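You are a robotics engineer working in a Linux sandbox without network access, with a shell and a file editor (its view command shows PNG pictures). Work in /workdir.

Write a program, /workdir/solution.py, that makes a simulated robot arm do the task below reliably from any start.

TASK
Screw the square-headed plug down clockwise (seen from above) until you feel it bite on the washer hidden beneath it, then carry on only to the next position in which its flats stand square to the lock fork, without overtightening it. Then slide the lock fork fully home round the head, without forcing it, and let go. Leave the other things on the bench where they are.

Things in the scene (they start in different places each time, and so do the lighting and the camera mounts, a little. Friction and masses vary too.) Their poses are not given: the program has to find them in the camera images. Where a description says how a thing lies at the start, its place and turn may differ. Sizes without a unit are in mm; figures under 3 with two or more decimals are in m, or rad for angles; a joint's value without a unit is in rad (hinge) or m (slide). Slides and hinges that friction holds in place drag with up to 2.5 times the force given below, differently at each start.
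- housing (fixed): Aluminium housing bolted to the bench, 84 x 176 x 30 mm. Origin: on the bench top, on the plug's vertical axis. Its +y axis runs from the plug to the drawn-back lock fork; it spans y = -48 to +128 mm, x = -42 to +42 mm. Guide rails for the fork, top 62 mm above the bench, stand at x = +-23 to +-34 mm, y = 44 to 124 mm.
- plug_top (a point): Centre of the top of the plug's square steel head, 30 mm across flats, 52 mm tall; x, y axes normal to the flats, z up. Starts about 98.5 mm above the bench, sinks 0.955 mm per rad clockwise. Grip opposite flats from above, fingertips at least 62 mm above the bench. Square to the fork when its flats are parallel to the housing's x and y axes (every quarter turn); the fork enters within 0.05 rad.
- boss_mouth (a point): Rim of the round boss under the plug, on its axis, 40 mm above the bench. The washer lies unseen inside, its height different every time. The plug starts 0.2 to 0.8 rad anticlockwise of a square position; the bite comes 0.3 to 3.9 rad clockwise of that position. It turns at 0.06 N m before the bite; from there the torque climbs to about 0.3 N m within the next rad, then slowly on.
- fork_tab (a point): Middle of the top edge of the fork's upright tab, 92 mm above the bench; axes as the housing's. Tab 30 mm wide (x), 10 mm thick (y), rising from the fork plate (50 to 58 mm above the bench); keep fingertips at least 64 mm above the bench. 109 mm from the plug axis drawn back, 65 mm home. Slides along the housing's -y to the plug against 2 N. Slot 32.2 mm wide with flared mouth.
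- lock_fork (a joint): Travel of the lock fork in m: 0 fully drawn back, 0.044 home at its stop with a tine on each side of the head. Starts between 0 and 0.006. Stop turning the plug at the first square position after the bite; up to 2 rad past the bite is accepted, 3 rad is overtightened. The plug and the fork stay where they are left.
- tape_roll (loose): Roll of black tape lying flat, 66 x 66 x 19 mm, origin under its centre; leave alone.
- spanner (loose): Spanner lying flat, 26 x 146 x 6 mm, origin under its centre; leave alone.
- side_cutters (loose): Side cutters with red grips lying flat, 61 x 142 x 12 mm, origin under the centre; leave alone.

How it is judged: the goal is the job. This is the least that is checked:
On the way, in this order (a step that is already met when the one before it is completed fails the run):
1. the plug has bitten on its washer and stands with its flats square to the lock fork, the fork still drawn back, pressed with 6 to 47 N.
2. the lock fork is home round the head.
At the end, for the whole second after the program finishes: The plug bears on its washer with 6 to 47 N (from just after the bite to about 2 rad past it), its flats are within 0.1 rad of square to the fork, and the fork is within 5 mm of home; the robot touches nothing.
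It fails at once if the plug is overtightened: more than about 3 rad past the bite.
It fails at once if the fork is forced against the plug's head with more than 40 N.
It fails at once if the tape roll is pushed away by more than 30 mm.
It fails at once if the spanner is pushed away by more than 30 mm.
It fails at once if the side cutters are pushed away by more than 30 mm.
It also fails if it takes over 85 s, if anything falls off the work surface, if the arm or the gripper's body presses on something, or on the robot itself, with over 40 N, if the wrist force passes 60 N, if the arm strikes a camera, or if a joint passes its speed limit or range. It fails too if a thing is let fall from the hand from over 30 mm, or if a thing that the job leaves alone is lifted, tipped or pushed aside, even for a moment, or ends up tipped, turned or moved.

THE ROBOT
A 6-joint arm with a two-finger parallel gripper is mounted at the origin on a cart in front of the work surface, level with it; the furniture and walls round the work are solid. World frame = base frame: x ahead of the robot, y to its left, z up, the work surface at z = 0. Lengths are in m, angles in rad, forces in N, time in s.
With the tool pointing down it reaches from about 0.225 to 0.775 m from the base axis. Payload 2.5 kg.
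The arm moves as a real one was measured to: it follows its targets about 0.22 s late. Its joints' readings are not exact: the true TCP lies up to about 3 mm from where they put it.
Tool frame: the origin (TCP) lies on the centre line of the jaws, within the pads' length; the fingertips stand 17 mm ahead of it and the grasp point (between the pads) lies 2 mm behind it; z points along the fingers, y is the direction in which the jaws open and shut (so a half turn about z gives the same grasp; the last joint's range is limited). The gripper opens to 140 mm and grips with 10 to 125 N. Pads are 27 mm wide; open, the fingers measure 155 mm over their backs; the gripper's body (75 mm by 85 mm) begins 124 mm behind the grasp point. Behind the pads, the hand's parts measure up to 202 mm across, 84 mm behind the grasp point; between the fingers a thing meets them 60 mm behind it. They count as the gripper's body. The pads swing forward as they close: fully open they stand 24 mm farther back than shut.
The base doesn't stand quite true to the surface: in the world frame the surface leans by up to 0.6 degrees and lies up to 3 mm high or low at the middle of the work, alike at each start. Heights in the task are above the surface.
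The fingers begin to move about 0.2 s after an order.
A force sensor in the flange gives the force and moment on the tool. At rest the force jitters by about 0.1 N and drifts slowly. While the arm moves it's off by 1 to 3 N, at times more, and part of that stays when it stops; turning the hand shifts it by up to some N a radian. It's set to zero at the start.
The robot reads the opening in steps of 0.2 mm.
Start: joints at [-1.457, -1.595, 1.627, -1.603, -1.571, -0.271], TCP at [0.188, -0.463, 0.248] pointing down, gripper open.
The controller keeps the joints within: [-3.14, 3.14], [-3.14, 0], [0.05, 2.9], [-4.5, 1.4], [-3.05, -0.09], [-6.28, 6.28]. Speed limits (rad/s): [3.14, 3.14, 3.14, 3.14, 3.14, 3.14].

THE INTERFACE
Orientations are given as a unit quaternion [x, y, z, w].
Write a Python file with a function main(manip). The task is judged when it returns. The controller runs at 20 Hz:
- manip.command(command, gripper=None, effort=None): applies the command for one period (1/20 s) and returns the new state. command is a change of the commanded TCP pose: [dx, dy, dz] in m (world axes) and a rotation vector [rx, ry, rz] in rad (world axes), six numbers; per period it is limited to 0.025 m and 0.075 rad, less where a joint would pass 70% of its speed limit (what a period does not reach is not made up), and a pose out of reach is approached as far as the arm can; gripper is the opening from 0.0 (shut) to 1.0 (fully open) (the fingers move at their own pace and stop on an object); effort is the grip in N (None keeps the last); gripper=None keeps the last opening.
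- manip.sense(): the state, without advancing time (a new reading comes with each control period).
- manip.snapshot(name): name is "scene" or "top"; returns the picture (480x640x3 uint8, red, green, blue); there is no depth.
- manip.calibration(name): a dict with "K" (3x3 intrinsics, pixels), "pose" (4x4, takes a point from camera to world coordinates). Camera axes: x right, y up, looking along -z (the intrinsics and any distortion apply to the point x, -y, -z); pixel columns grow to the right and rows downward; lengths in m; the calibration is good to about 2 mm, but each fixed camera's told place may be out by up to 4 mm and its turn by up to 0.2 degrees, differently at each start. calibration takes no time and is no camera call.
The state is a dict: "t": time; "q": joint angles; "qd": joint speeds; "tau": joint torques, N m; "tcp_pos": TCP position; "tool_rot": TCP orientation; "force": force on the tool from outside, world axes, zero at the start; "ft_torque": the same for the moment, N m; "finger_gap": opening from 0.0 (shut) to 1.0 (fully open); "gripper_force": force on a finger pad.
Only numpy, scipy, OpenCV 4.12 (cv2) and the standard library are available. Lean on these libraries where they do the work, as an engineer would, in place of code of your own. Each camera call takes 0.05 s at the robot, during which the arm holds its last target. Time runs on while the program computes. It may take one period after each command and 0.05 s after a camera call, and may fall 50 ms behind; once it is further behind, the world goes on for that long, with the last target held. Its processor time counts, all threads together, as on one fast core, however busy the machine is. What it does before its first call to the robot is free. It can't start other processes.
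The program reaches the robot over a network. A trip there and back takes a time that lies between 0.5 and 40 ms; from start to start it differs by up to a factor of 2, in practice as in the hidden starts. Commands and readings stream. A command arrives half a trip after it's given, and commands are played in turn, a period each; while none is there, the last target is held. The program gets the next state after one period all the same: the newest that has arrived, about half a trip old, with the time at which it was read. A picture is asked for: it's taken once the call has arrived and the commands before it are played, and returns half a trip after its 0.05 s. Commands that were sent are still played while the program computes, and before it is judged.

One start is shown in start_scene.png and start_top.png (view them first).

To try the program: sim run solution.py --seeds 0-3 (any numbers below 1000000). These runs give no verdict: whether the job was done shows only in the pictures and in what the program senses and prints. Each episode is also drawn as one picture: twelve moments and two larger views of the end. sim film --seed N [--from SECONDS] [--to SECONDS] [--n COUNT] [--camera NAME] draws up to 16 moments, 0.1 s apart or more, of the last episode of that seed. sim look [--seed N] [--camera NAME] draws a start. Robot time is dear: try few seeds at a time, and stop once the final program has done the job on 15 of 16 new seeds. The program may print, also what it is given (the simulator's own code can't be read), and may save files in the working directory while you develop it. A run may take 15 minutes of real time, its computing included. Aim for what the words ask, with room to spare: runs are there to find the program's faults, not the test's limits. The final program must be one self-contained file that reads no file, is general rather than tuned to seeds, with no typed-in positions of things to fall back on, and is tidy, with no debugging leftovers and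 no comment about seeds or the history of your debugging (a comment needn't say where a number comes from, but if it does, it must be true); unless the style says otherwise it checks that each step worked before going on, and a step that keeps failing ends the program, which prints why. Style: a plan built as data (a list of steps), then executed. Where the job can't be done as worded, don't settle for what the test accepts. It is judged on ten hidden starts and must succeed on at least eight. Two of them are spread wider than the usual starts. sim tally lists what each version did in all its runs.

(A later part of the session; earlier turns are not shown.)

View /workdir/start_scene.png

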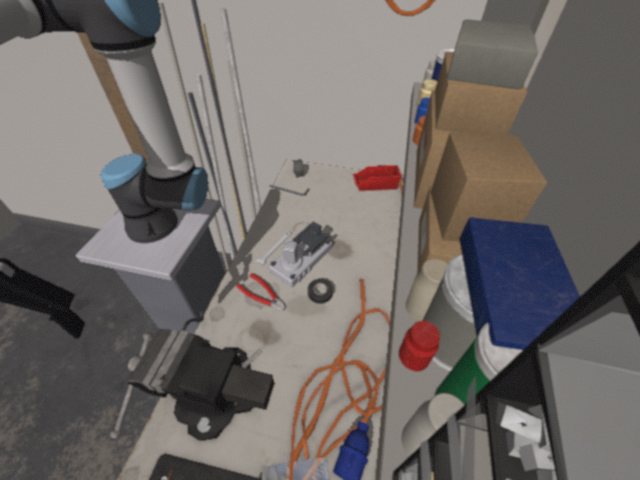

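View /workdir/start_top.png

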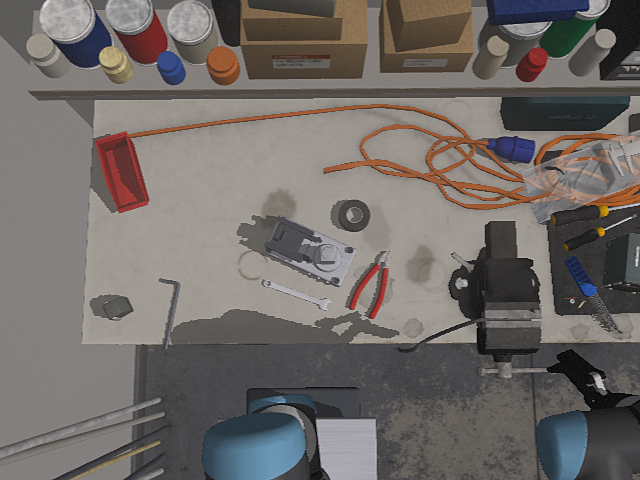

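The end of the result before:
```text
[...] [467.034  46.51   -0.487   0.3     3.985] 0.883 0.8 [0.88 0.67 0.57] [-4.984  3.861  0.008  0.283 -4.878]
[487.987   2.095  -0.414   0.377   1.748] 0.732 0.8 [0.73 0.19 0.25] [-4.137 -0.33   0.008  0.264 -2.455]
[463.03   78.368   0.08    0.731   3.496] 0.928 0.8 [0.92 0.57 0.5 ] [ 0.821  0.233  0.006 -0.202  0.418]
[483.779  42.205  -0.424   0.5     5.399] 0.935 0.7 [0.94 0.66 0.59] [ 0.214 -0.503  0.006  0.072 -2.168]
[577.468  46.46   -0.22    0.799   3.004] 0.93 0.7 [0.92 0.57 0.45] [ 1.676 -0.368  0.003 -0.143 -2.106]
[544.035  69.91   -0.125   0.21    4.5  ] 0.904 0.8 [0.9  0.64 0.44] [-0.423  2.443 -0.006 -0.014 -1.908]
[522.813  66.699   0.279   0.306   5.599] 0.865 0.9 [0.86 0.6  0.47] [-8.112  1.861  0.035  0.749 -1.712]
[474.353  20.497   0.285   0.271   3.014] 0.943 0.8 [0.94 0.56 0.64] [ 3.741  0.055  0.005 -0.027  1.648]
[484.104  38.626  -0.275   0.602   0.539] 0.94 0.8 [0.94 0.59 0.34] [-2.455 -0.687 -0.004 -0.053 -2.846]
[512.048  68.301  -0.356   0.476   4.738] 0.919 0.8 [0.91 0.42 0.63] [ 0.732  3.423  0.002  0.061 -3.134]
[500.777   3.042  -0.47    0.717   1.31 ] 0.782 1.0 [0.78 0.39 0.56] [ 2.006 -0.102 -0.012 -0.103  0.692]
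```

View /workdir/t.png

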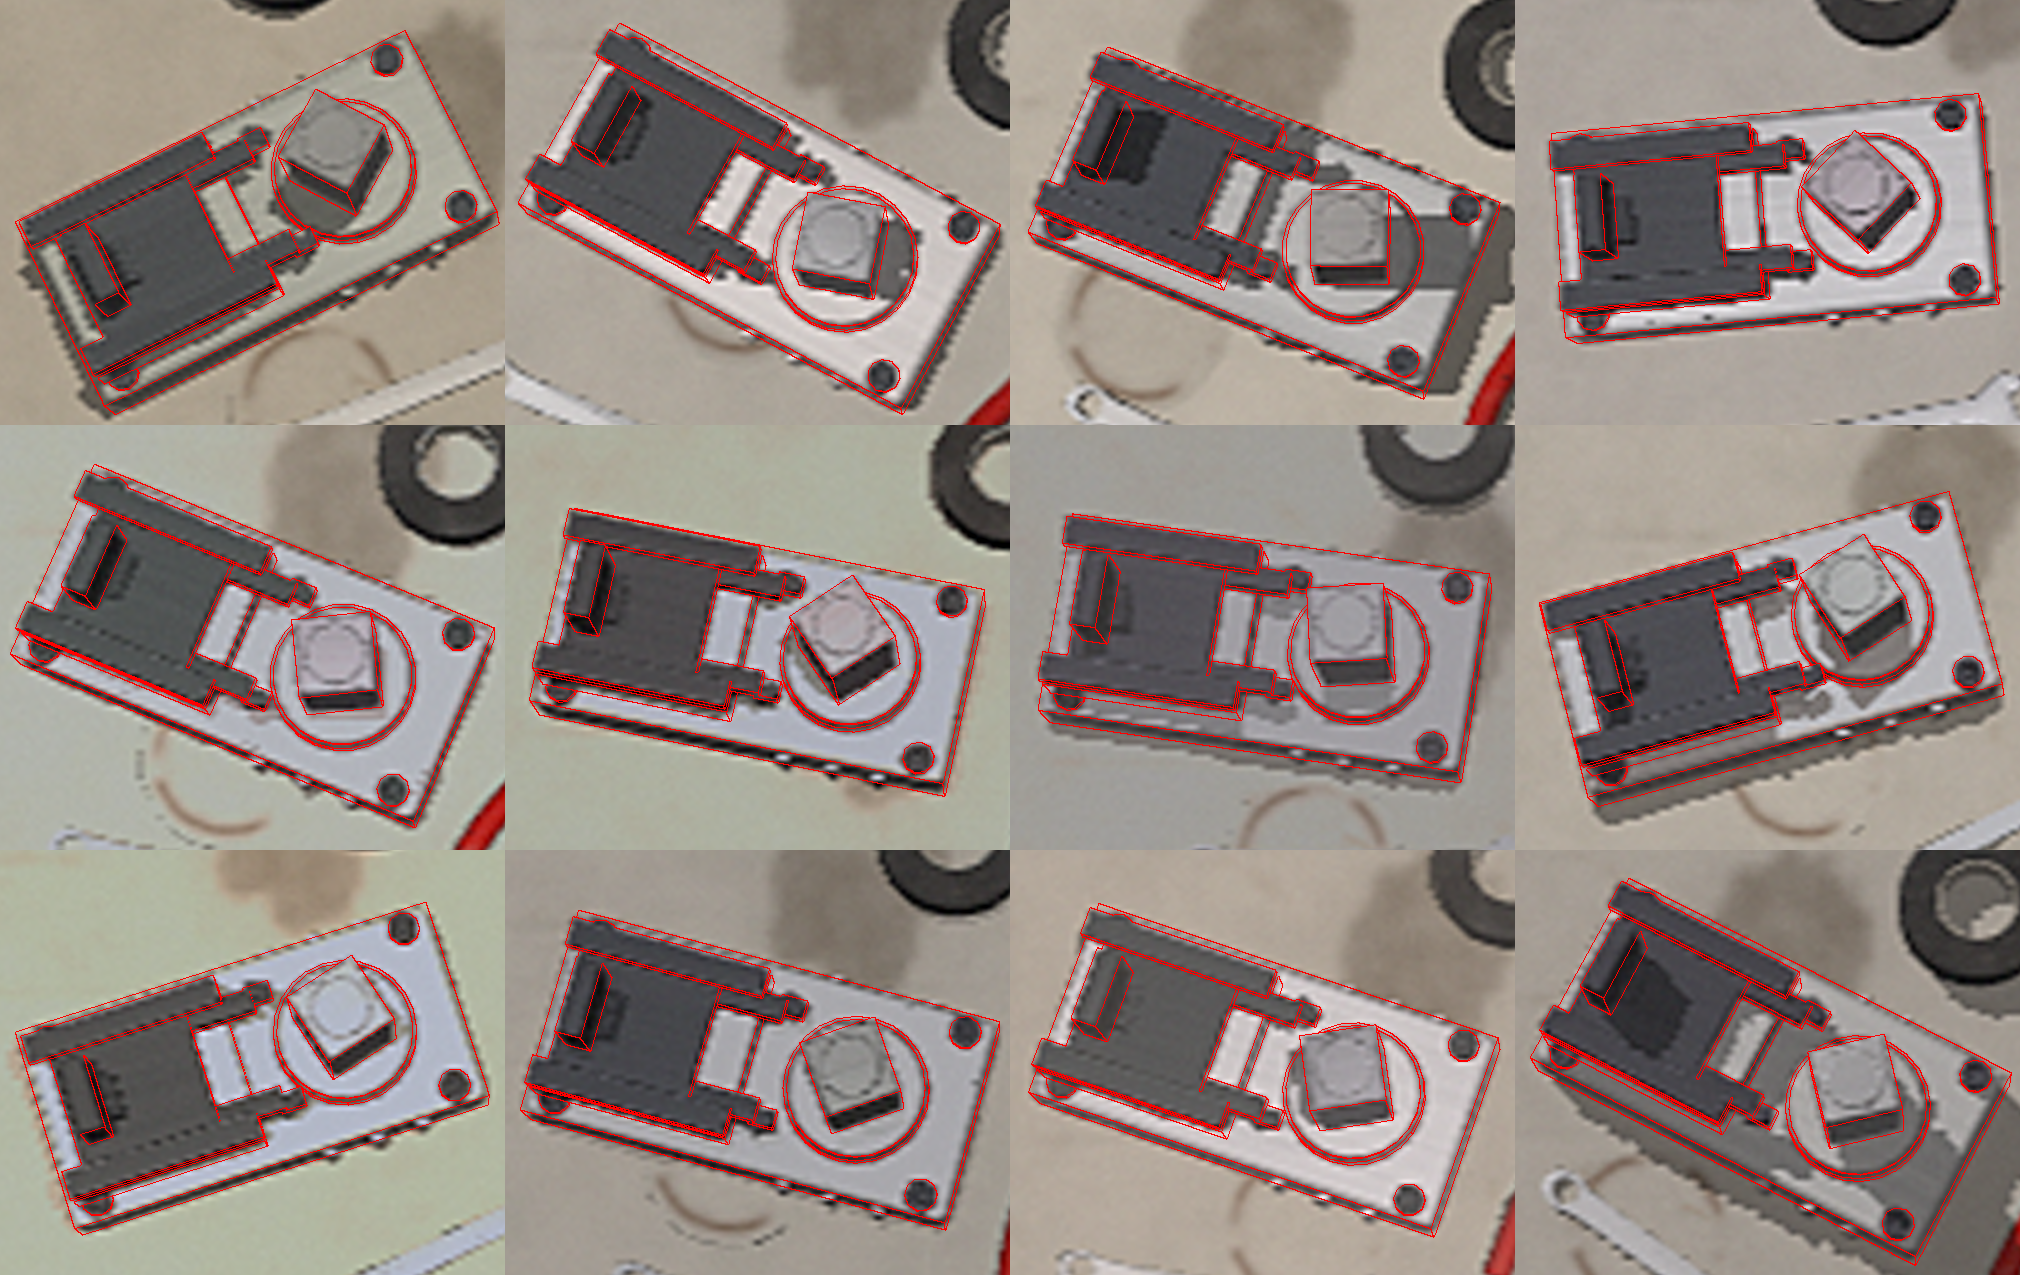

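```bash
cd /workdir; cat > arm.py <<'E'


# ---------------------------------------------------------------- moving

DT = 0.05
FULL_OPENING = 140 * MM
FINGERTIP = 17 * MM


class Arm:
    """Moves the downward-pointing tool and keeps track of its commanded pose.

    yaw is the heading of the tool's x axis, not wrapped, so that it tells the wrist's winding.
    """

    def __init__(self, manip):
        self.manip = manip
        self.state = manip.sense()
        self.pos = np.array(self.state["tcp_pos"])
        self.yaw = self.measured_yaw()
        self.zero = np.zeros(6)

    def measured_yaw(self):
        winding = self.state["q"][0] - self.state["q"][5]
        x_axis = Rotation.from_quat(self.state["tool_rot"]).apply([1, 0, 0])
        return nearest(np.arctan2(x_axis[1], x_axis[0]), winding, 2 * np.pi)

    def wrench(self):
        return np.r_[self.state["force"], self.state["ft_torque"]] - self.zero

    def gap(self):
        return self.state["finger_gap"] * FULL_OPENING

    def step(self, shift=(0.0, 0.0, 0.0), turn=0.0, gap=None, effort=None):
        opening = None if gap is None else gap / FULL_OPENING
        self.state = self.manip.command(np.r_[shift, 0.0, 0.0, turn], opening, effort)
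        self.pos = self.pos + shift
        self.yaw += turn
        return self.wrench()

    def hold(self, seconds):
        """Stands still; returns the mean wrench."""
        return np.mean([self.step() for _ in range(round(seconds / DT))], axis=0)

    def tare(self):
        self.zero = self.zero + self.hold(0.4)

    def move(self, pos, yaw=None, gap=None, speed=0.12, settle=0.35):
        """A smooth straight move; speed is the peak speed."""
        shift, turn = pos - self.pos, 0.0 if yaw is None else yaw - self.yaw
        seconds = max(QUARTER * np.linalg.norm(shift) / speed, QUARTER * abs(turn) / 1.3, 0.3)
        progress = (1 - np.cos(np.linspace(0, np.pi, int(seconds / DT) + 2))) / 2
        for share in np.diff(progress):
            self.step(shift * share, turn * share, gap)
        if settle:
            self.hold(settle)


def nearest(angle, reference, period):
    """The angle plus whole periods that lies nearest to the reference."""
    return angle + period * np.round((reference - angle) / period)
E
cat > logwrap.py <<'E'

_main=main
def main(m):
    import pickle,os,sys
    class W:
        log=[];snaps=[];cmd=np.zeros(6)
        def sense(s): return m.sense()
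        def calibration(s,n): return m.calibration(n)
        def snapshot(s,n):
            i=m.snapshot(n); s.snaps.append((n,i,m.calibration(n))); return i
        def command(s,c,g=None,e=None):
            st=m.command(c,g,e); s.cmd=s.cmd+c
            f=sys._getframe(2);n=[]
            while f and f.f_code.co_name!='main': n.append(f.f_code.co_name); f=f.f_back
            s.log.append(dict(st,cmd=s.cmd,where='/'.join(x for x in n[::-1] if x[0]!='<'))); return st
    w=W()
    try: _main(w)
    finally:
        k=len([f for f in os.listdir('data') if f.startswith('log')])
        name='data/log%03d_%d.pkl'%(k,int(w.snaps[0][2]['pose'][0,3]*1e6)%10000); print(name)
        pickle.dump((w.log,w.snaps),open(name,'wb'))
E
cat > e1.py <<'E'
def main(m):
    a=Arm(m)
    p,q=find_housing(View([m.snapshot('top') for _ in range(2)],m.calibration('top')))
    print(p,q)
    c=np.r_[p[:2]*MM,0]
    yaw=nearest(p[2]+p[3],0.5,QUARTER)
    a.move(c+[0,0,0.25],yaw,gap=0.07,speed=0.4,settle=0)
    a.move(c+[0,0,0.093],speed=0.15)
    def centre(n):
        ax=rot_z(a.yaw)[:,1]
        for i in range(n):
            f=a.wrench()[:3]@ax
            a.step(ax*np.clip(f*0.1,-4,4)*MM*DT,gap=0,effort=10)
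        return ax
    a.tare(); ax=centre(80)
    a.step(gap=0.07);a.hold(0.7)
    a.move(a.pos,a.yaw+QUARTER)
    a.tare(); ax=centre(80)
    a.step(effort=25);a.hold(0.6)
    for d in (ax,rot_z(a.yaw)[:,0],np.array([0,0,1.])):
        a.move(a.pos+d*0.3*MM,settle=0.4);a.move(a.pos-d*0.3*MM,settle=0.4)
    h=[]
    for i in range(220):
        w=a.wrench(); h.append(w[5])
        a.step(w[:3]*0.04*MM*DT-[0,0,0.955*MM*0.025],-0.025)
        if np.mean(h[-5:])>0.3:break
    a.hold(1);a.step(gap=0.07);a.hold(1)
    a.move(a.pos+[0,0,0.05])
    for i in range(80):a.step(turn=0.05)
    a.hold(.5)
    for i in range(60):a.step(turn=-0.025)
    a.hold(.5)
E
cat > show.py <<'E'
import pickle,sys,glob,numpy as np
L,_=pickle.load(open(sorted(glob.glob('data/log%s*'%sys.argv[1]))[0],'rb'))
t0,t1,n=float(sys.argv[2]),float(sys.argv[3]),int(sys.argv[4])
p0=np.array([0.1876908,-0.46344425,0.24819886])
f=lambda v,s:' '.join(s%x for x in v)
for s in [s for s in L if t0<=s['t']<=t1][::n]:
    print('%5.2f|'%s['t'],f(s['tcp_pos']*1e3,'%6.1f'),'|',f((p0+s['cmd'][:3]-s['tcp_pos'])*1e3,'%5.2f'),'|%6.3f|'%(s['q'][0]-s['q'][5]),f(s['force'],'%5.1f'),'|',f(s['ft_torque'],'%6.3f'),'|%5.1f %4.1f'%(s['finger_gap']*140,s['gripper_force']),s['where'])
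E
cat vis.py arm.py e1.py logwrap.py > exp.py; sim run exp.py --seeds 1; python3 show.py 000 5 60 4; ls pics
```

```text
seed 1: ran (40.92 s, 0.47 s of it while the program computed)
  peaks (forces smoothed over 0.04 s; joint_speed as a share of its limit): {'wrist_N': 22.41, 'joint_speed': 0.4}
  printed:
    [5.48374689e+02 8.16761138e+01 4.48333531e-01 6.28259029e-01
     4.79430501e+00] 0.8122463155770445
    data/log000_8736.pkl
seed 1 drawn, picture: /workdir/pics/film_13_1.png
1 run
 5.03|  548.5   81.7  104.0 | -0.08  0.01 -11.03 | 1.077|  -2.1  11.4   0.1 |  0.065  0.004  0.160 | 70.1  0.0 move
 5.22|  548.4   81.7   95.4 |  0.02  0.00 -2.44 | 1.077|  -2.0  12.0   0.4 |  0.074  0.008  0.158 | 70.1  0.0 move/hold
 5.42|  548.4   81.7   93.4 |  0.01  0.01 -0.42 | 1.077|  -2.2  11.5   0.4 |  0.070  0.002  0.167 | 70.1  0.0 tare/hold
 5.62|  548.4   81.7   93.1 |  0.00 -0.00 -0.07 | 1.077|  -2.3  11.6   0.7 |  0.076  0.000  0.168 | 70.1  0.0 tare/hold
 5.83|  548.4   81.7   93.0 | -0.00  0.00 -0.01 | 1.077|  -2.3  11.2   0.9 |  0.066 -0.011  0.155 | 70.1  0.0 centre
 6.03|  548.4   81.7   93.0 | -0.01  0.00 -0.00 | 1.077|  -2.5  11.4   0.4 |  0.074 -0.009  0.167 | 69.1  0.0 centre
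 6.22|  550.2   80.6   93.6 | -1.73  0.97 -0.62 | 1.076|  17.0   4.4  -8.6 | -2.258 -6.208  0.190 | 33.9 10.3 centre
 6.42|  550.4   80.5   93.6 | -1.61  0.96 -0.63 | 1.076|  16.7   4.5  -7.9 | -2.239 -6.179  0.197 | 33.5 10.2 centre
 6.62|  550.7   80.3   93.7 | -1.55  0.95 -0.66 | 1.076|  16.7   4.4  -7.5 | -2.327 -6.111  0.184 | 32.9 10.2 centre
 6.83|  551.1   80.1   93.7 | -1.55  0.96 -0.69 | 1.076|  16.4   4.2  -6.9 | -2.345 -6.071  0.182 | 32.1 10.2 centre
 7.03|  551.5   79.9   93.7 | -1.56  0.97 -0.72 | 1.076|  16.5   4.2  -6.5 | -2.375 -6.037  0.181 | 31.3 10.1 centre
 7.22|  551.8   79.7   93.8 | -1.58  0.97 -0.76 | 1.076|  16.5   3.7  -6.3 | -2.394 -6.006  0.174 | 30.4 10.1 centre
 7.42|  552.2   79.5   93.8 | -1.60  0.98 -0.79 | 1.076|  15.8   3.6  -5.8 | -2.389 -5.930  0.176 | 29.6 10.1 centre
 7.62|  552.4   79.4   93.8 | -1.43  0.89 -0.77 | 1.076|  13.5   5.0  -4.0 | -2.104 -5.092  0.161 | 29.6 10.1 centre
 7.83|  552.5   79.4   93.7 | -1.28  0.79 -0.74 | 1.076|  11.2   5.7  -1.9 | -1.855 -4.316  0.144 | 29.6 10.3 centre
 8.03|  552.6   79.3   93.7 | -1.15  0.70 -0.73 | 1.076|   9.0   6.2  -0.7 | -1.641 -3.627  0.135 | 29.6 10.4 centre
 8.22|  552.7   79.3   93.7 | -1.04  0.64 -0.71 | 1.076|   7.3   6.5   0.9 | -1.449 -3.060  0.115 | 29.6 10.6 centre
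 8.43|  552.8   79.2   93.7 | -0.94  0.58 -0.69 | 1.076|   5.7   7.0   1.7 | -1.278 -2.545  0.116 | 29.6 10.7 centre
 8.62|  552.9   79.2   93.7 | -0.87  0.52 -0.68 | 1.076|   4.8   7.4   2.8 | -1.138 -2.105  0.118 | 29.6 10.8 centre
 8.82|  552.9   79.2   93.7 | -0.79  0.48 -0.67 | 1.076|   3.2   7.9   3.7 | -1.009 -1.750  0.108 | 29.6 10.8 centre
 9.03|  553.0   79.1   93.7 | -0.74  0.45 -0.66 | 1.076|   2.4   8.3   4.2 | -0.911 -1.420  0.095 | 29.6 10.9 centre
 9.22|  553.0   79.1   93.7 | -0.69  0.41 -0.66 | 1.076|   1.7   8.6   4.9 | -0.820 -1.147  0.092 | 29.6 11.0 centre
 9.43|  553.1   79.1   93.6 | -0.65  0.38 -0.65 | 1.076|   0.7   8.9   5.2 | -0.743 -0.937  0.095 | 29.6 11.0 centre
 9.62|  553.1   79.1   93.6 | -0.62  0.36 -0.64 | 1.076|   0.4   8.9   5.7 | -0.676 -0.768  0.096 | 29.6 11.0 centre
 9.82|  553.1   79.1   93.6 | -0.60  0.35 -0.64 | 1.076|  -0.3   9.2   6.1 | -0.623 -0.581  0.098 | 29.6 11.1 
10.03|  553.1   79.1   93.6 | -0.61  0.36 -0.64 | 1.076|  -0.0   9.1   0.7 | -0.520 -0.678  0.153 | 30.4  1.0 hold
10.22|  552.5   79.4   93.0 | -0.00  0.01 -0.01 | 1.077|  -2.1  11.3   0.5 |  0.061  0.007  0.160 | 69.9  0.0 hold
10.43|  552.5   79.4   93.0 | -0.01 -0.00 -0.00 | 1.077|  -2.0  11.5   0.7 |  0.063  0.006  0.151 | 70.1  0.0 hold
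10.62|  552.5   79.4   93.0 |  0.00 -0.01  0.00 | 1.077|  -2.1  11.3   0.5 |  0.069  0.005  0.158 | 70.1  0.0 move
10.82|  552.5   79.4   93.0 |  0.00 -0.00  0.00 | 1.088|  -2.2  11.8   0.4 |  0.059 -0.000  0.156 | 70.1  0.0 move
11.03|  552.5   79.4   93.0 | -0.00 -0.00  0.00 | 1.155|  -2.7  11.8   0.1 |  0.058  0.009  0.153 | 70.1  0.0 move
11.22|  552.5   79.4   93.0 | -0.01 -0.00 -0.00 | 1.292|  -4.0  11.4   0.0 |  0.060  0.023  0.143 | 70.1  0.0 move
11.43|  552.5   79.4   93.0 | -0.00 -0.00 -0.00 | 1.490|  -4.7  11.3  -0.5 |  0.059  0.026  0.139 | 70.1  0.0 move
11.62|  552.5   79.4   93.0 | -0.00  0.01 -0.00 | 1.728|  -6.5  10.6  -0.2 |  0.055  0.033  0.135 | 70.1  0.0 move
11.82|  552.5   79.4   93.0 | -0.00  0.00 -0.00 | 1.981|  -7.6  10.3   0.4 |  0.052  0.038  0.111 | 70.1  0.0 move
12.03|  552.5   79.4   93.0 | -0.00 -0.00 -0.00 | 2.220|  -8.0   8.7   0.2 |  0.057  0.052  0.085 | 70.1  0.0 move
12.22|  552.5   79.4   93.0 |  0.00  0.00  0.00 | 2.421| -10.0   8.8   1.1 |  0.054  0.050  0.066 | 70.1  0.0 move
12.43|  552.5   79.4   93.0 | -0.00  0.00 -0.00 | 2.561|  -9.9   7.2   0.9 |  0.055  0.058  0.048 | 70.1  0.0 move
12.62|  552.5   79.4   93.0 | -0.00  0.00 -0.00 | 2.628|  -9.9   7.4   0.4 |  0.045  0.052  0.034 | 70.1  0.0 move/hold
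12.82|  552.5   79.4   93.0 |  0.00  0.00  0.00 | 2.644| -10.3   7.3   0.4 |  0.049  0.061  0.044 | 70.1  0.0 tare/hold
13.03|  552.5   79.4   93.0 | -0.00  0.01 -0.00 | 2.647| -10.2   7.1   0.4 |  0.046  0.054  0.045 | 70.1  0.0 tare/hold
13.22|  552.5   79.4   93.0 | -0.00 -0.01 -0.00 | 2.647| -10.1   6.9   0.2 |  0.041  0.052  0.042 | 70.1  0.0 centre
13.43|  552.5   79.4   93.0 | -0.00 -0.00 -0.00 | 2.647|  -9.8   7.0   0.1 |  0.036  0.044  0.042 | 69.1  0.0 centre
13.62|  552.1   78.5   93.0 |  0.41  0.98 -0.04 | 2.647| -15.7  -0.1   5.1 | -2.292  2.075 -0.050 | 29.6 11.3 centre
13.82|  552.1   78.4   93.1 |  0.31  0.83 -0.05 | 2.647| -16.1   0.0   4.6 | -2.281  2.091 -0.038 | 29.6 11.2 centre
14.03|  552.1   78.4   93.0 |  0.26  0.71 -0.05 | 2.647| -15.3   0.3   4.3 | -2.070  1.904 -0.049 | 29.6 11.2 centre
14.22|  552.1   78.4   93.1 |  0.21  0.62 -0.05 | 2.647| -14.8   1.4   3.9 | -1.807  1.679 -0.050 | 29.6 11.2 centre
14.43|  552.0   78.3   93.1 |  0.17  0.54 -0.06 | 2.647| -14.1   2.0   3.3 | -1.573  1.463 -0.048 | 29.6 11.1 centre
14.62|  552.0   78.3   93.1 |  0.14  0.47 -0.06 | 2.647| -13.7   2.7   3.0 | -1.357  1.267 -0.045 | 29.6 11.1 centre
14.82|  552.0   78.2   93.1 |  0.11  0.41 -0.06 | 2.647| -13.3   3.0   3.0 | -1.166  1.104 -0.054 | 29.6 11.1 centre
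15.03|  552.0   78.2   93.1 |  0.08  0.35 -0.07 | 2.647| -12.8   3.5   2.5 | -1.001  0.960 -0.056 | 29.6 11.1 centre
15.22|  552.0   78.2   93.1 |  0.06  0.31 -0.07 | 2.647| -12.5   4.1   2.3 | -0.863  0.828 -0.048 | 29.6 11.1 centre
15.43|  551.9   78.2   93.1 |  0.05  0.27 -0.06 | 2.647| -12.0   4.3   2.1 | -0.728  0.710 -0.047 | 29.6 11.1 centre
15.62|  551.9   78.2   93.1 |  0.03  0.23 -0.07 | 2.647| -11.7   4.7   1.6 | -0.621  0.610 -0.038 | 29.6 11.1 centre
15.82|  551.9   78.1   93.1 |  0.01  0.20 -0.07 | 2.647| -11.7   5.3   1.5 | -0.521  0.530 -0.043 | 29.6 11.1 centre
16.02|  551.9   78.1   93.1 | -0.00  0.18 -0.08 | 2.647| -11.6   5.4   1.5 | -0.425  0.457 -0.041 | 29.6 11.1 centre
16.23|  551.9   78.1   93.1 | -0.01  0.15 -0.07 | 2.647| -11.6   5.6   1.4 | -0.358  0.381 -0.041 | 29.6 11.1 centre
16.43|  551.9   78.1   93.1 | -0.02  0.12 -0.07 | 2.647| -11.1   5.5   1.1 | -0.296  0.328 -0.042 | 29.6 11.1 centre
16.62|  551.9   78.1   93.1 | -0.03  0.10 -0.07 | 2.647| -11.1   5.9   1.1 | -0.235  0.273 -0.041 | 29.6 11.1 centre
16.82|  551.9   78.1   93.1 | -0.04  0.09 -0.07 | 2.647| -11.1   5.8   1.0 | -0.182  0.226 -0.047 | 29.6 11.1 centre
17.02|  551.9   78.1   93.1 | -0.05  0.07 -0.07 | 2.647| -11.1   6.1   0.9 | -0.138  0.179 -0.038 | 29.6 11.1 centre
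17.23|  551.9   78.1   93.1 | -0.06  0.06 -0.09 | 2.647| -11.8   6.6   7.4 | -0.074  0.624 -0.042 | 28.8 29.4 
17.43|  551.9   78.0   93.2 | -0.06  0.07 -0.16 | 2.647| -11.3   6.4   2.2 | -0.057  0.346 -0.036 | 28.8 28.7 hold
17.62|  551.9   78.0   93.2 | -0.06  0.07 -0.16 | 2.647| -11.4   6.5   2.5 | -0.044  0.329 -0.031 | 28.8 28.7 hold
17.82|  551.9   78.0   93.2 | -0.06  0.07 -0.16 | 2.647| -11.3   6.4   2.3 | -0.054  0.336 -0.032 | 28.8 28.7 hold
18.02|  551.9   78.0   93.2 | -0.16 -0.12 -0.16 | 2.647| -11.1   6.5   2.3 | -0.032  0.314 -0.034 | 28.8 28.7 move
18.23|  551.9   78.0   93.2 | -0.17 -0.14 -0.17 | 2.647| -10.6   7.1   2.0 |  0.235  0.084 -0.037 | 28.8 28.7 move/hold
18.43|  551.8   78.0   93.2 | -0.15 -0.12 -0.17 | 2.647| -10.3   7.5   1.9 |  0.372 -0.037 -0.046 | 28.8 28.7 move/hold
18.62|  551.8   78.0   93.2 | -0.12 -0.05 -0.16 | 2.647| -10.1   7.4   1.6 |  0.391 -0.073 -0.037 | 28.8 28.7 move
18.82|  551.8   78.0   93.2 | -0.01  0.07 -0.16 | 2.647| -10.3   7.3   2.1 |  0.336  0.061 -0.031 | 28.8 28.7 move
19.02|  551.9   78.1   93.2 | -0.04  0.03 -0.15 | 2.647| -11.3   6.7   2.7 |  0.153  0.291 -0.036 | 28.8 28.7 move/hold
19.23|  551.9   78.1   93.2 | -0.05  0.02 -0.16 | 2.647| -11.3   6.4   2.4 |  0.090  0.339 -0.025 | 28.8 28.7 move/hold
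19.43|  551.9   78.1   93.2 | -0.25  0.11 -0.16 | 2.647| -11.1   6.4   2.5 |  0.072  0.316 -0.018 | 28.8 28.7 move
19.62|  551.8   78.1   93.2 | -0.26  0.13 -0.16 | 2.647| -10.1   5.8   1.5 | -0.057 -0.073 -0.020 | 28.8 28.7 move/hold
19.82|  551.8   78.1   93.2 | -0.23  0.11 -0.17 | 2.647|  -9.5   5.7   1.1 | -0.119 -0.273 -0.021 | 28.8 28.6 move/hold
20.02|  551.8   78.1   93.2 | -0.16  0.08 -0.17 | 2.647|  -9.4   5.8   0.8 | -0.125 -0.323 -0.018 | 28.8 28.6 move
20.23|  551.8   78.1   93.2 |  0.02  0.00 -0.16 | 2.647|  -9.8   5.9   1.7 | -0.098 -0.133 -0.018 | 28.8 28.6 move
20.43|  551.9   78.1   93.2 | -0.04  0.07 -0.16 | 2.647| -10.7   5.9   2.0 | -0.086  0.223 -0.020 | 28.8 28.7 move/hold
20.62|  551.9   78.0   93.2 | -0.06  0.07 -0.16 | 2.647| -11.2   5.8   2.1 | -0.060  0.311 -0.019 | 28.8 28.7 move/hold
20.82|  551.9   78.0   93.2 | -0.06  0.07  0.06 | 2.647| -11.1   6.0   2.2 | -0.055  0.295 -0.026 | 28.8 28.7 move
21.02|  551.9   78.0   93.2 | -0.03  0.07  0.10 | 2.647| -10.1   5.7  -0.4 | -0.066 -0.063 -0.016 | 28.8 28.5 move/hold
21.23|  551.8   78.0   93.2 | -0.02  0.07  0.09 | 2.647|  -9.6   5.7  -1.6 | -0.061 -0.236 -0.024 | 28.8 28.4 move/hold
21.43|  551.8   78.1   93.2 | -0.02  0.06  0.00 | 2.647|  -9.4   5.7  -1.5 | -0.066 -0.282 -0.018 | 28.8 28.4 move
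21.62|  551.9   78.1   93.2 | -0.03  0.06 -0.20 | 2.647| -10.1   5.6  -0.5 | -0.054 -0.094 -0.025 | 28.8 28.5 move
21.82|  551.9   78.0   93.2 | -0.06  0.07 -0.17 | 2.647| -10.8   5.9   1.9 | -0.052  0.238 -0.024 | 28.8 28.6 move/hold
22.02|  551.9   78.0   93.2 | -0.06  0.07 -0.16 | 2.647| -11.3   5.8   2.5 | -0.060  0.326 -0.023 | 28.8 28.7 move/hold
22.23|  551.9   78.0   93.2 | -0.07  0.06 -0.24 | 2.637| -10.5   5.7   2.5 | -0.064  0.298  0.101 | 28.8 28.7 
22.43|  551.9   78.1   93.1 | -0.09  0.02 -0.25 | 2.569| -10.2   6.8   1.5 |  0.029  0.155  0.101 | 28.8 28.7 
22.62|  551.9   78.1   93.0 | -0.12 -0.01 -0.25 | 2.475| -10.1   7.8   1.6 |  0.149 -0.033  0.126 | 28.8 28.6 
22.82|  552.0   78.2   92.9 | -0.15 -0.05 -0.25 | 2.376|  -8.2   8.6   1.1 |  0.242 -0.232  0.125 | 28.8 28.6 
23.02|  552.0   78.2   92.8 | -0.17 -0.07 -0.24 | 2.276|  -8.0  10.0   0.5 |  0.325 -0.420  0.145 | 28.8 28.5 
23.23|  552.1   78.3   92.7 | -0.20 -0.10 -0.25 | 2.176|  -5.9  10.1  -0.1 |  0.386 -0.583  0.142 | 28.8 28.5 
23.43|  552.1   78.3   92.6 | -0.23 -0.12 -0.26 | 2.076|  -5.7  11.4  -0.3 |  0.453 -0.723  0.164 | 28.8 28.5 
23.62|  552.2   78.4   92.5 | -0.25 -0.14 -0.26 | 1.976|  -5.1  11.1  -0.3 |  0.495 -0.849  0.179 | 28.8 28.4 
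23.82|  552.2   78.4   92.5 | -0.27 -0.13 -0.27 | 1.876|  -3.1  11.3  -0.6 |  0.497 -0.957  0.171 | 28.8 28.4 
24.02|  552.3   78.4   92.4 | -0.29 -0.11 -0.28 | 1.776|  -3.2  12.8  -1.1 |  0.471 -1.048  0.197 | 28.8 28.4 
24.23|  552.4   78.4   92.3 | -0.30 -0.08 -0.28 | 1.676|  -2.7  12.7  -0.8 |  0.419 -1.116  0.203 | 28.8 28.4 
24.43|  552.4   78.4   92.2 | -0.31 -0.05 -0.29 | 1.576|  -1.4  12.1  -1.2 |  0.343 -1.176  0.208 | 28.8 28.4 
24.62|  552.5   78.4   92.1 | -0.32 -0.02 -0.30 | 1.476|  -0.9  12.6  -1.4 |  0.261 -1.218  0.217 | 28.8 28.4 
24.82|  552.6   78.4   92.0 | -0.33  0.02 -0.31 | 1.376|  -0.2  12.5  -1.1 |  0.172 -1.215  0.221 | 28.8 28.4 
25.02|  552.7   78.4   91.9 | -0.32  0.07 -0.32 | 1.276|   1.0  11.7  -0.5 |  0.059 -1.204  0.219 | 28.8 28.4 
25.23|  552.8   78.4   91.8 | -0.32  0.11 -0.32 | 1.176|   0.8  11.6  -0.4 | -0.048 -1.169  0.238 | 28.8 28.4 
25.43|  552.9   78.4   91.7 | -0.31  0.16 -0.32 | 1.076|   1.1  11.0   0.1 | -0.185 -1.107  0.228 | 28.8 28.4 
25.62|  552.9   78.4   91.6 | -0.29  0.21 -0.33 | 0.976|   2.3   9.9  -0.5 | -0.324 -1.032  0.235 | 28.8 28.5 
25.82|  553.0   78.4   91.5 | -0.28  0.27 -0.33 | 0.876|   2.4   9.9   0.3 | -0.458 -0.956  0.248 | 28.8 28.5 
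26.02|  553.1   78.3   91.4 | -0.25  0.32 -0.33 | 0.776|   2.9   8.6   0.1 | -0.614 -0.837  0.219 | 28.8 28.5 
26.23|  553.2   78.3   91.3 | -0.22  0.38 -0.33 | 0.676|   3.4   8.4   0.4 | -0.747 -0.716  0.237 | 28.8 28.5 
26.43|  553.2   78.2   91.2 | -0.19  0.42 -0.33 | 0.576|   2.8   6.9   1.0 | -0.896 -0.564  0.223 | 28.8 28.6 
26.62|  553.3   78.2   91.1 | -0.15  0.47 -0.32 | 0.476|   2.7   6.4   1.1 | -1.048 -0.383  0.227 | 28.8 28.6 
26.82|  553.4   78.1   91.0 | -0.11  0.53 -0.31 | 0.376|   2.3   5.5   1.9 | -1.186 -0.205  0.229 | 28.8 28.6 
27.02|  553.4   78.1   90.9 | -0.06  0.57 -0.29 | 0.276|   2.8   5.0   2.1 | -1.320 -0.019  0.219 | 28.8 28.7 
27.23|  553.5   78.0   90.8 | -0.02  0.62 -0.28 | 0.176|   2.7   3.5   1.6 | -1.452  0.058  0.217 | 28.8 28.7 
27.43|  553.5   77.9   90.7 |  0.03  0.68 -0.27 | 0.076|   2.3   2.6   2.8 | -1.617  0.350  0.219 | 28.8 28.7 
27.62|  553.6   77.8   90.6 |  0.08  0.72 -0.25 |-0.024|   1.9   1.3   3.1 | -1.770  0.560  0.235 | 28.8 28.7 
27.82|  553.6   77.7   90.5 |  0.14  0.77 -0.24 |-0.124|   0.6   0.3   3.7 | -1.937  0.823  0.251 | 28.8 28.8 
28.02|  553.6   77.6   90.4 |  0.20  0.81 -0.22 |-0.224|   0.5  -0.8   3.9 | -2.085  1.111  0.291 | 28.8 28.8 
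28.23|  553.6   77.5   90.4 |  0.27  0.83 -0.20 |-0.324|   0.1  -1.9   4.2 | -2.168  1.371  0.322 | 28.8 28.9 
28.43|  553.6   77.5   90.3 |  0.35  0.84 -0.18 |-0.424|  -2.0  -3.4   5.1 | -2.240  1.701  0.369 | 28.8 28.9 
28.62|  553.6   77.4   90.2 |  0.37  0.91 -0.13 |-0.522|  -2.7  -3.6   5.1 | -2.279  2.018  0.415 | 28.8 29.0 hold
28.82|  553.6   77.3   90.2 |  0.38  0.94 -0.09 |-0.566|  -2.8  -3.6   5.5 | -2.292  2.134  0.412 | 28.8 29.0 hold
29.02|  553.6   77.3   90.2 |  0.38  0.95 -0.08 |-0.576|  -2.7  -3.1   5.5 | -2.266  2.139  0.342 | 28.8 29.0 hold
29.23|  553.6   77.3   90.2 |  0.38  0.95 -0.08 |-0.578|  -3.0  -3.0   5.4 | -2.275  2.153  0.354 | 28.8 29.0 hold
29.43|  553.6   77.3   90.1 |  0.38  0.94 -0.07 |-0.578|  -2.8  -3.4   5.5 | -2.263  2.141  0.355 | 28.8 29.0 hold
29.62|  553.6   77.3   90.2 |  0.38  0.95 -0.08 |-0.578|  -2.8  -3.3   5.3 | -2.266  2.141  0.358 | 28.8 29.0 hold
29.82|  554.0   78.2   90.1 | -0.00  0.06 -0.02 |-0.578|   2.4   3.4  -0.2 |  0.028 -0.011  0.073 | 53.3  0.0 hold
30.02|  554.0   78.3   90.1 | -0.00 -0.00 -0.00 |-0.578|   2.2   3.3  -0.2 |  0.026 -0.010  0.065 | 70.1  0.0 hold
30.23|  554.0   78.3   90.1 | -0.00 -0.00 -0.00 |-0.578|   2.4   3.2  -0.2 |  0.021 -0.019  0.066 | 70.1  0.0 hold
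30.43|  554.0   78.3   90.1 | -0.00 -0.00 -0.00 |-0.578|   2.5   3.2  -0.3 |  0.026 -0.009  0.075 | 70.1  0.0 hold
30.62|  554.0   78.3   90.1 | -0.00 -0.00  2.47 |-0.578|   2.4   3.6  -0.2 |  0.031 -0.015  0.069 | 70.1  0.0 move
30.82|  553.9   78.3   92.5 |  0.09 -0.01 16.99 |-0.578|   2.8   3.3  -0.8 |  0.018 -0.008  0.078 | 70.1  0.0 move
31.02|  554.0   78.3  105.6 | -0.01  0.00 25.10 |-0.578|   2.1   3.0  -1.6 |  0.035 -0.005  0.054 | 70.1  0.0 move
31.23|  554.2   78.2  124.5 | -0.21  0.02 15.56 |-0.578|   2.5   3.4   0.3 |  0.027 -0.009  0.068 | 70.1  0.0 move
31.43|  554.2   78.3  136.5 | -0.18  0.01  3.60 |-0.578|   2.3   3.2   0.8 |  0.015 -0.011  0.062 | 70.1  0.0 move/hold
31.62|  554.1   78.3  139.4 | -0.05  0.00  0.63 |-0.578|   2.0   3.2  -0.2 |  0.017 -0.007  0.063 | 70.1  0.0 
31.82|  554.0   78.3  140.0 | -0.01  0.00  0.11 |-0.533|   2.1   3.7   0.2 |  0.025 -0.019  0.065 | 70.1  0.0 
32.02|  554.0   78.3  140.1 | -0.00 -0.00  0.02 |-0.375|   2.5   4.3  -0.7 |  0.034 -0.019  0.090 | 70.1  0.0 
32.23|  554.0   78.3  140.1 |  0.00 -0.00  0.01 |-0.184|   2.3   5.2  -0.5 |  0.033 -0.009  0.103 | 70.1  0.0 
32.42|  554.0   78.3  140.1 | -0.00 -0.00  0.00 | 0.015|   2.4   7.8  -0.5 |  0.038 -0.012  0.132 | 70.1  0.0 
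32.62|  554.0   78.3  140.1 | -0.00 -0.00 -0.00 | 0.215|   2.0   8.3  -0.3 |  0.047 -0.016  0.139 | 70.1  0.0 
32.83|  554.0   78.3  140.1 | -0.00 -0.00 -0.00 | 0.415|   1.6   9.4  -0.6 |  0.054 -0.001  0.153 | 70.1  0.0 
33.02|  554.0   78.3  140.1 | -0.00 -0.00 -0.00 | 0.615|  -0.0  10.5  -0.1 |  0.052  0.005  0.161 | 70.1  0.0 
33.23|  554.0   78.3  140.1 | -0.00 -0.00  0.00 | 0.815|  -0.6  10.7   0.4 |  0.054  0.011  0.166 | 70.1  0.0 
33.42|  554.0   78.3  140.1 |  0.00 -0.00  0.00 | 1.015|  -2.2  12.0  -0.4 |  0.063  0.009  0.168 | 70.1  0.0 
33.62|  554.0   78.3  140.1 | -0.00 -0.00  0.00 | 1.215|  -3.1  11.8   0.0 |  0.056  0.008  0.158 | 70.1  0.0 
33.83|  554.0   78.3  140.1 | -0.00  0.00  0.00 | 1.415|  -3.7  11.9  -0.2 |  0.055  0.027  0.152 | 70.1  0.0 
34.02|  554.0   78.3  140.1 | -0.00 -0.00 -0.00 | 1.615|  -5.6  10.5  -0.7 |  0.050  0.029  0.134 | 70.1  0.0 
34.23|  554.0   78.3  140.1 |  0.00 -0.00  0.01 | 1.815|  -7.2  10.5  -0.3 |  0.055  0.034  0.117 | 70.1  0.0 
34.42|  554.0   78.3  140.1 | -0.00 -0.00  0.00 | 2.015|  -7.4   9.6  -0.8 |  0.053  0.036  0.111 | 70.1  0.0 
34.62|  554.0   78.3  140.1 | -0.00  0.00  0.00 | 2.215|  -8.3   9.1   0.7 |  0.051  0.050  0.075 | 70.1  0.0 
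34.83|  554.0   78.3  140.1 | -0.00 -0.00 -0.00 | 2.415|  -9.1   8.0  -0.8 |  0.035  0.033  0.051 | 70.1  0.0 
35.02|  554.0   78.3  140.1 | -0.00  0.00  0.00 | 2.615| -10.2   6.2  -0.5 |  0.039  0.048  0.046 | 70.1  0.0 
35.23|  554.0   78.3  140.1 |  0.00 -0.00  0.00 | 2.815| -10.7   5.3  -0.0 |  0.028  0.048  0.022 | 70.1  0.0 
35.42|  554.0   78.3  140.1 |  0.00 -0.00  0.00 | 3.015|  -9.1   4.7   0.5 |  0.019  0.049  0.010 | 70.1  0.0 
35.62|  554.0   78.3  140.1 | -0.00  0.00  0.00 | 3.215|  -9.4   3.0  -0.0 |  0.016  0.043 -0.025 | 70.1  0.0 hold
35.83|  554.0   78.3  140.1 | -0.00  0.00  0.00 | 3.370|  -9.0   3.1  -0.3 |  0.015  0.041 -0.034 | 70.1  0.0 hold
36.02|  554.0   78.3  140.1 |  0.00 -0.00  0.00 | 3.413|  -9.2   2.0   0.0 |  0.010  0.040 -0.026 | 70.1  0.0 hold
36.23|  554.0   78.3  140.1 |  0.00 -0.00  0.00 | 3.418|  -9.3   2.0  -0.4 |  0.012  0.047 -0.027 | 70.1  0.0 
36.42|  554.0   78.3  140.1 |  0.00 -0.00  0.00 | 3.364|  -8.7   1.9  -0.1 |  0.016  0.039 -0.020 | 70.1  0.0 
36.62|  554.0   78.3  140.1 |  0.00 -0.00  0.00 | 3.274|  -9.7   2.8  -0.1 |  0.026  0.036 -0.019 | 70.1  0.0 
36.83|  554.0   78.3  140.1 | -0.01  0.00 -0.00 | 3.176| -10.1   3.2  -0.7 |  0.019  0.045 -0.008 | 70.1  0.0 
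37.02|  554.0   78.3  140.1 |  0.00 -0.00 -0.00 | 3.076|  -9.7   3.8   0.1 |  0.026  0.039  0.006 | 70.1  0.0 
37.23|  554.0   78.3  140.1 |  0.00 -0.00  0.00 | 2.976|  -9.8   4.5  -0.2 |  0.023  0.032  0.006 | 70.1  0.0 
37.42|  554.0   78.3  140.1 | -0.00  0.00  0.00 | 2.876|  -9.5   5.9  -0.1 |  0.019  0.033  0.014 | 70.1  0.0 
37.62|  554.0   78.3  140.1 |  0.00 -0.00  0.00 | 2.776|  -9.3   6.2  -0.1 |  0.022  0.043  0.022 | 70.1  0.0 
37.83|  554.0   78.3  140.1 | -0.00  0.00  0.00 | 2.676| -10.0   6.8   0.0 |  0.037  0.043  0.033 | 70.1  0.0 
38.02|  554.0   78.3  140.1 | -0.00  0.00  0.00 | 2.576|  -9.9   7.0  -0.3 |  0.040  0.045  0.047 | 70.1  0.0 
38.23|  554.0   78.3  140.1 | -0.00  0.00  0.00 | 2.476|  -8.5   7.8  -0.8 |  0.030  0.049  0.043 | 70.1  0.0 
38.42|  554.0   78.3  140.1 | -0.00 -0.00  0.00 | 2.376|  -8.9   8.3  -0.4 |  0.038  0.047  0.070 | 70.1  0.0 
38.62|  554.0   78.3  140.1 | -0.00  0.00 -0.00 | 2.276|  -8.2   8.9  -0.3 |  0.048  0.039  0.071 | 70.1  0.0 
38.83|  554.0   78.3  140.1 | -0.00  0.01 -0.00 | 2.176|  -7.9   9.6  -0.2 |  0.050  0.045  0.084 | 70.1  0.0 
39.02|  554.0   78.3  140.1 | -0.00  0.00  0.00 | 2.076|  -8.5  10.2  -0.0 |  0.050  0.047  0.103 | 70.1  0.0 
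39.23|  554.0   78.3  140.1 | -0.00 -0.00  0.00 | 1.979|  -7.5  10.5   0.1 |  0.049  0.029  0.108 | 70.1  0.0 hold
39.42|  554.0   78.3  140.1 | -0.00 -0.00  0.00 | 1.934|  -7.6  10.3  -0.5 |  0.053  0.034  0.119 | 70.1  0.0 hold
film_13_1.png
```

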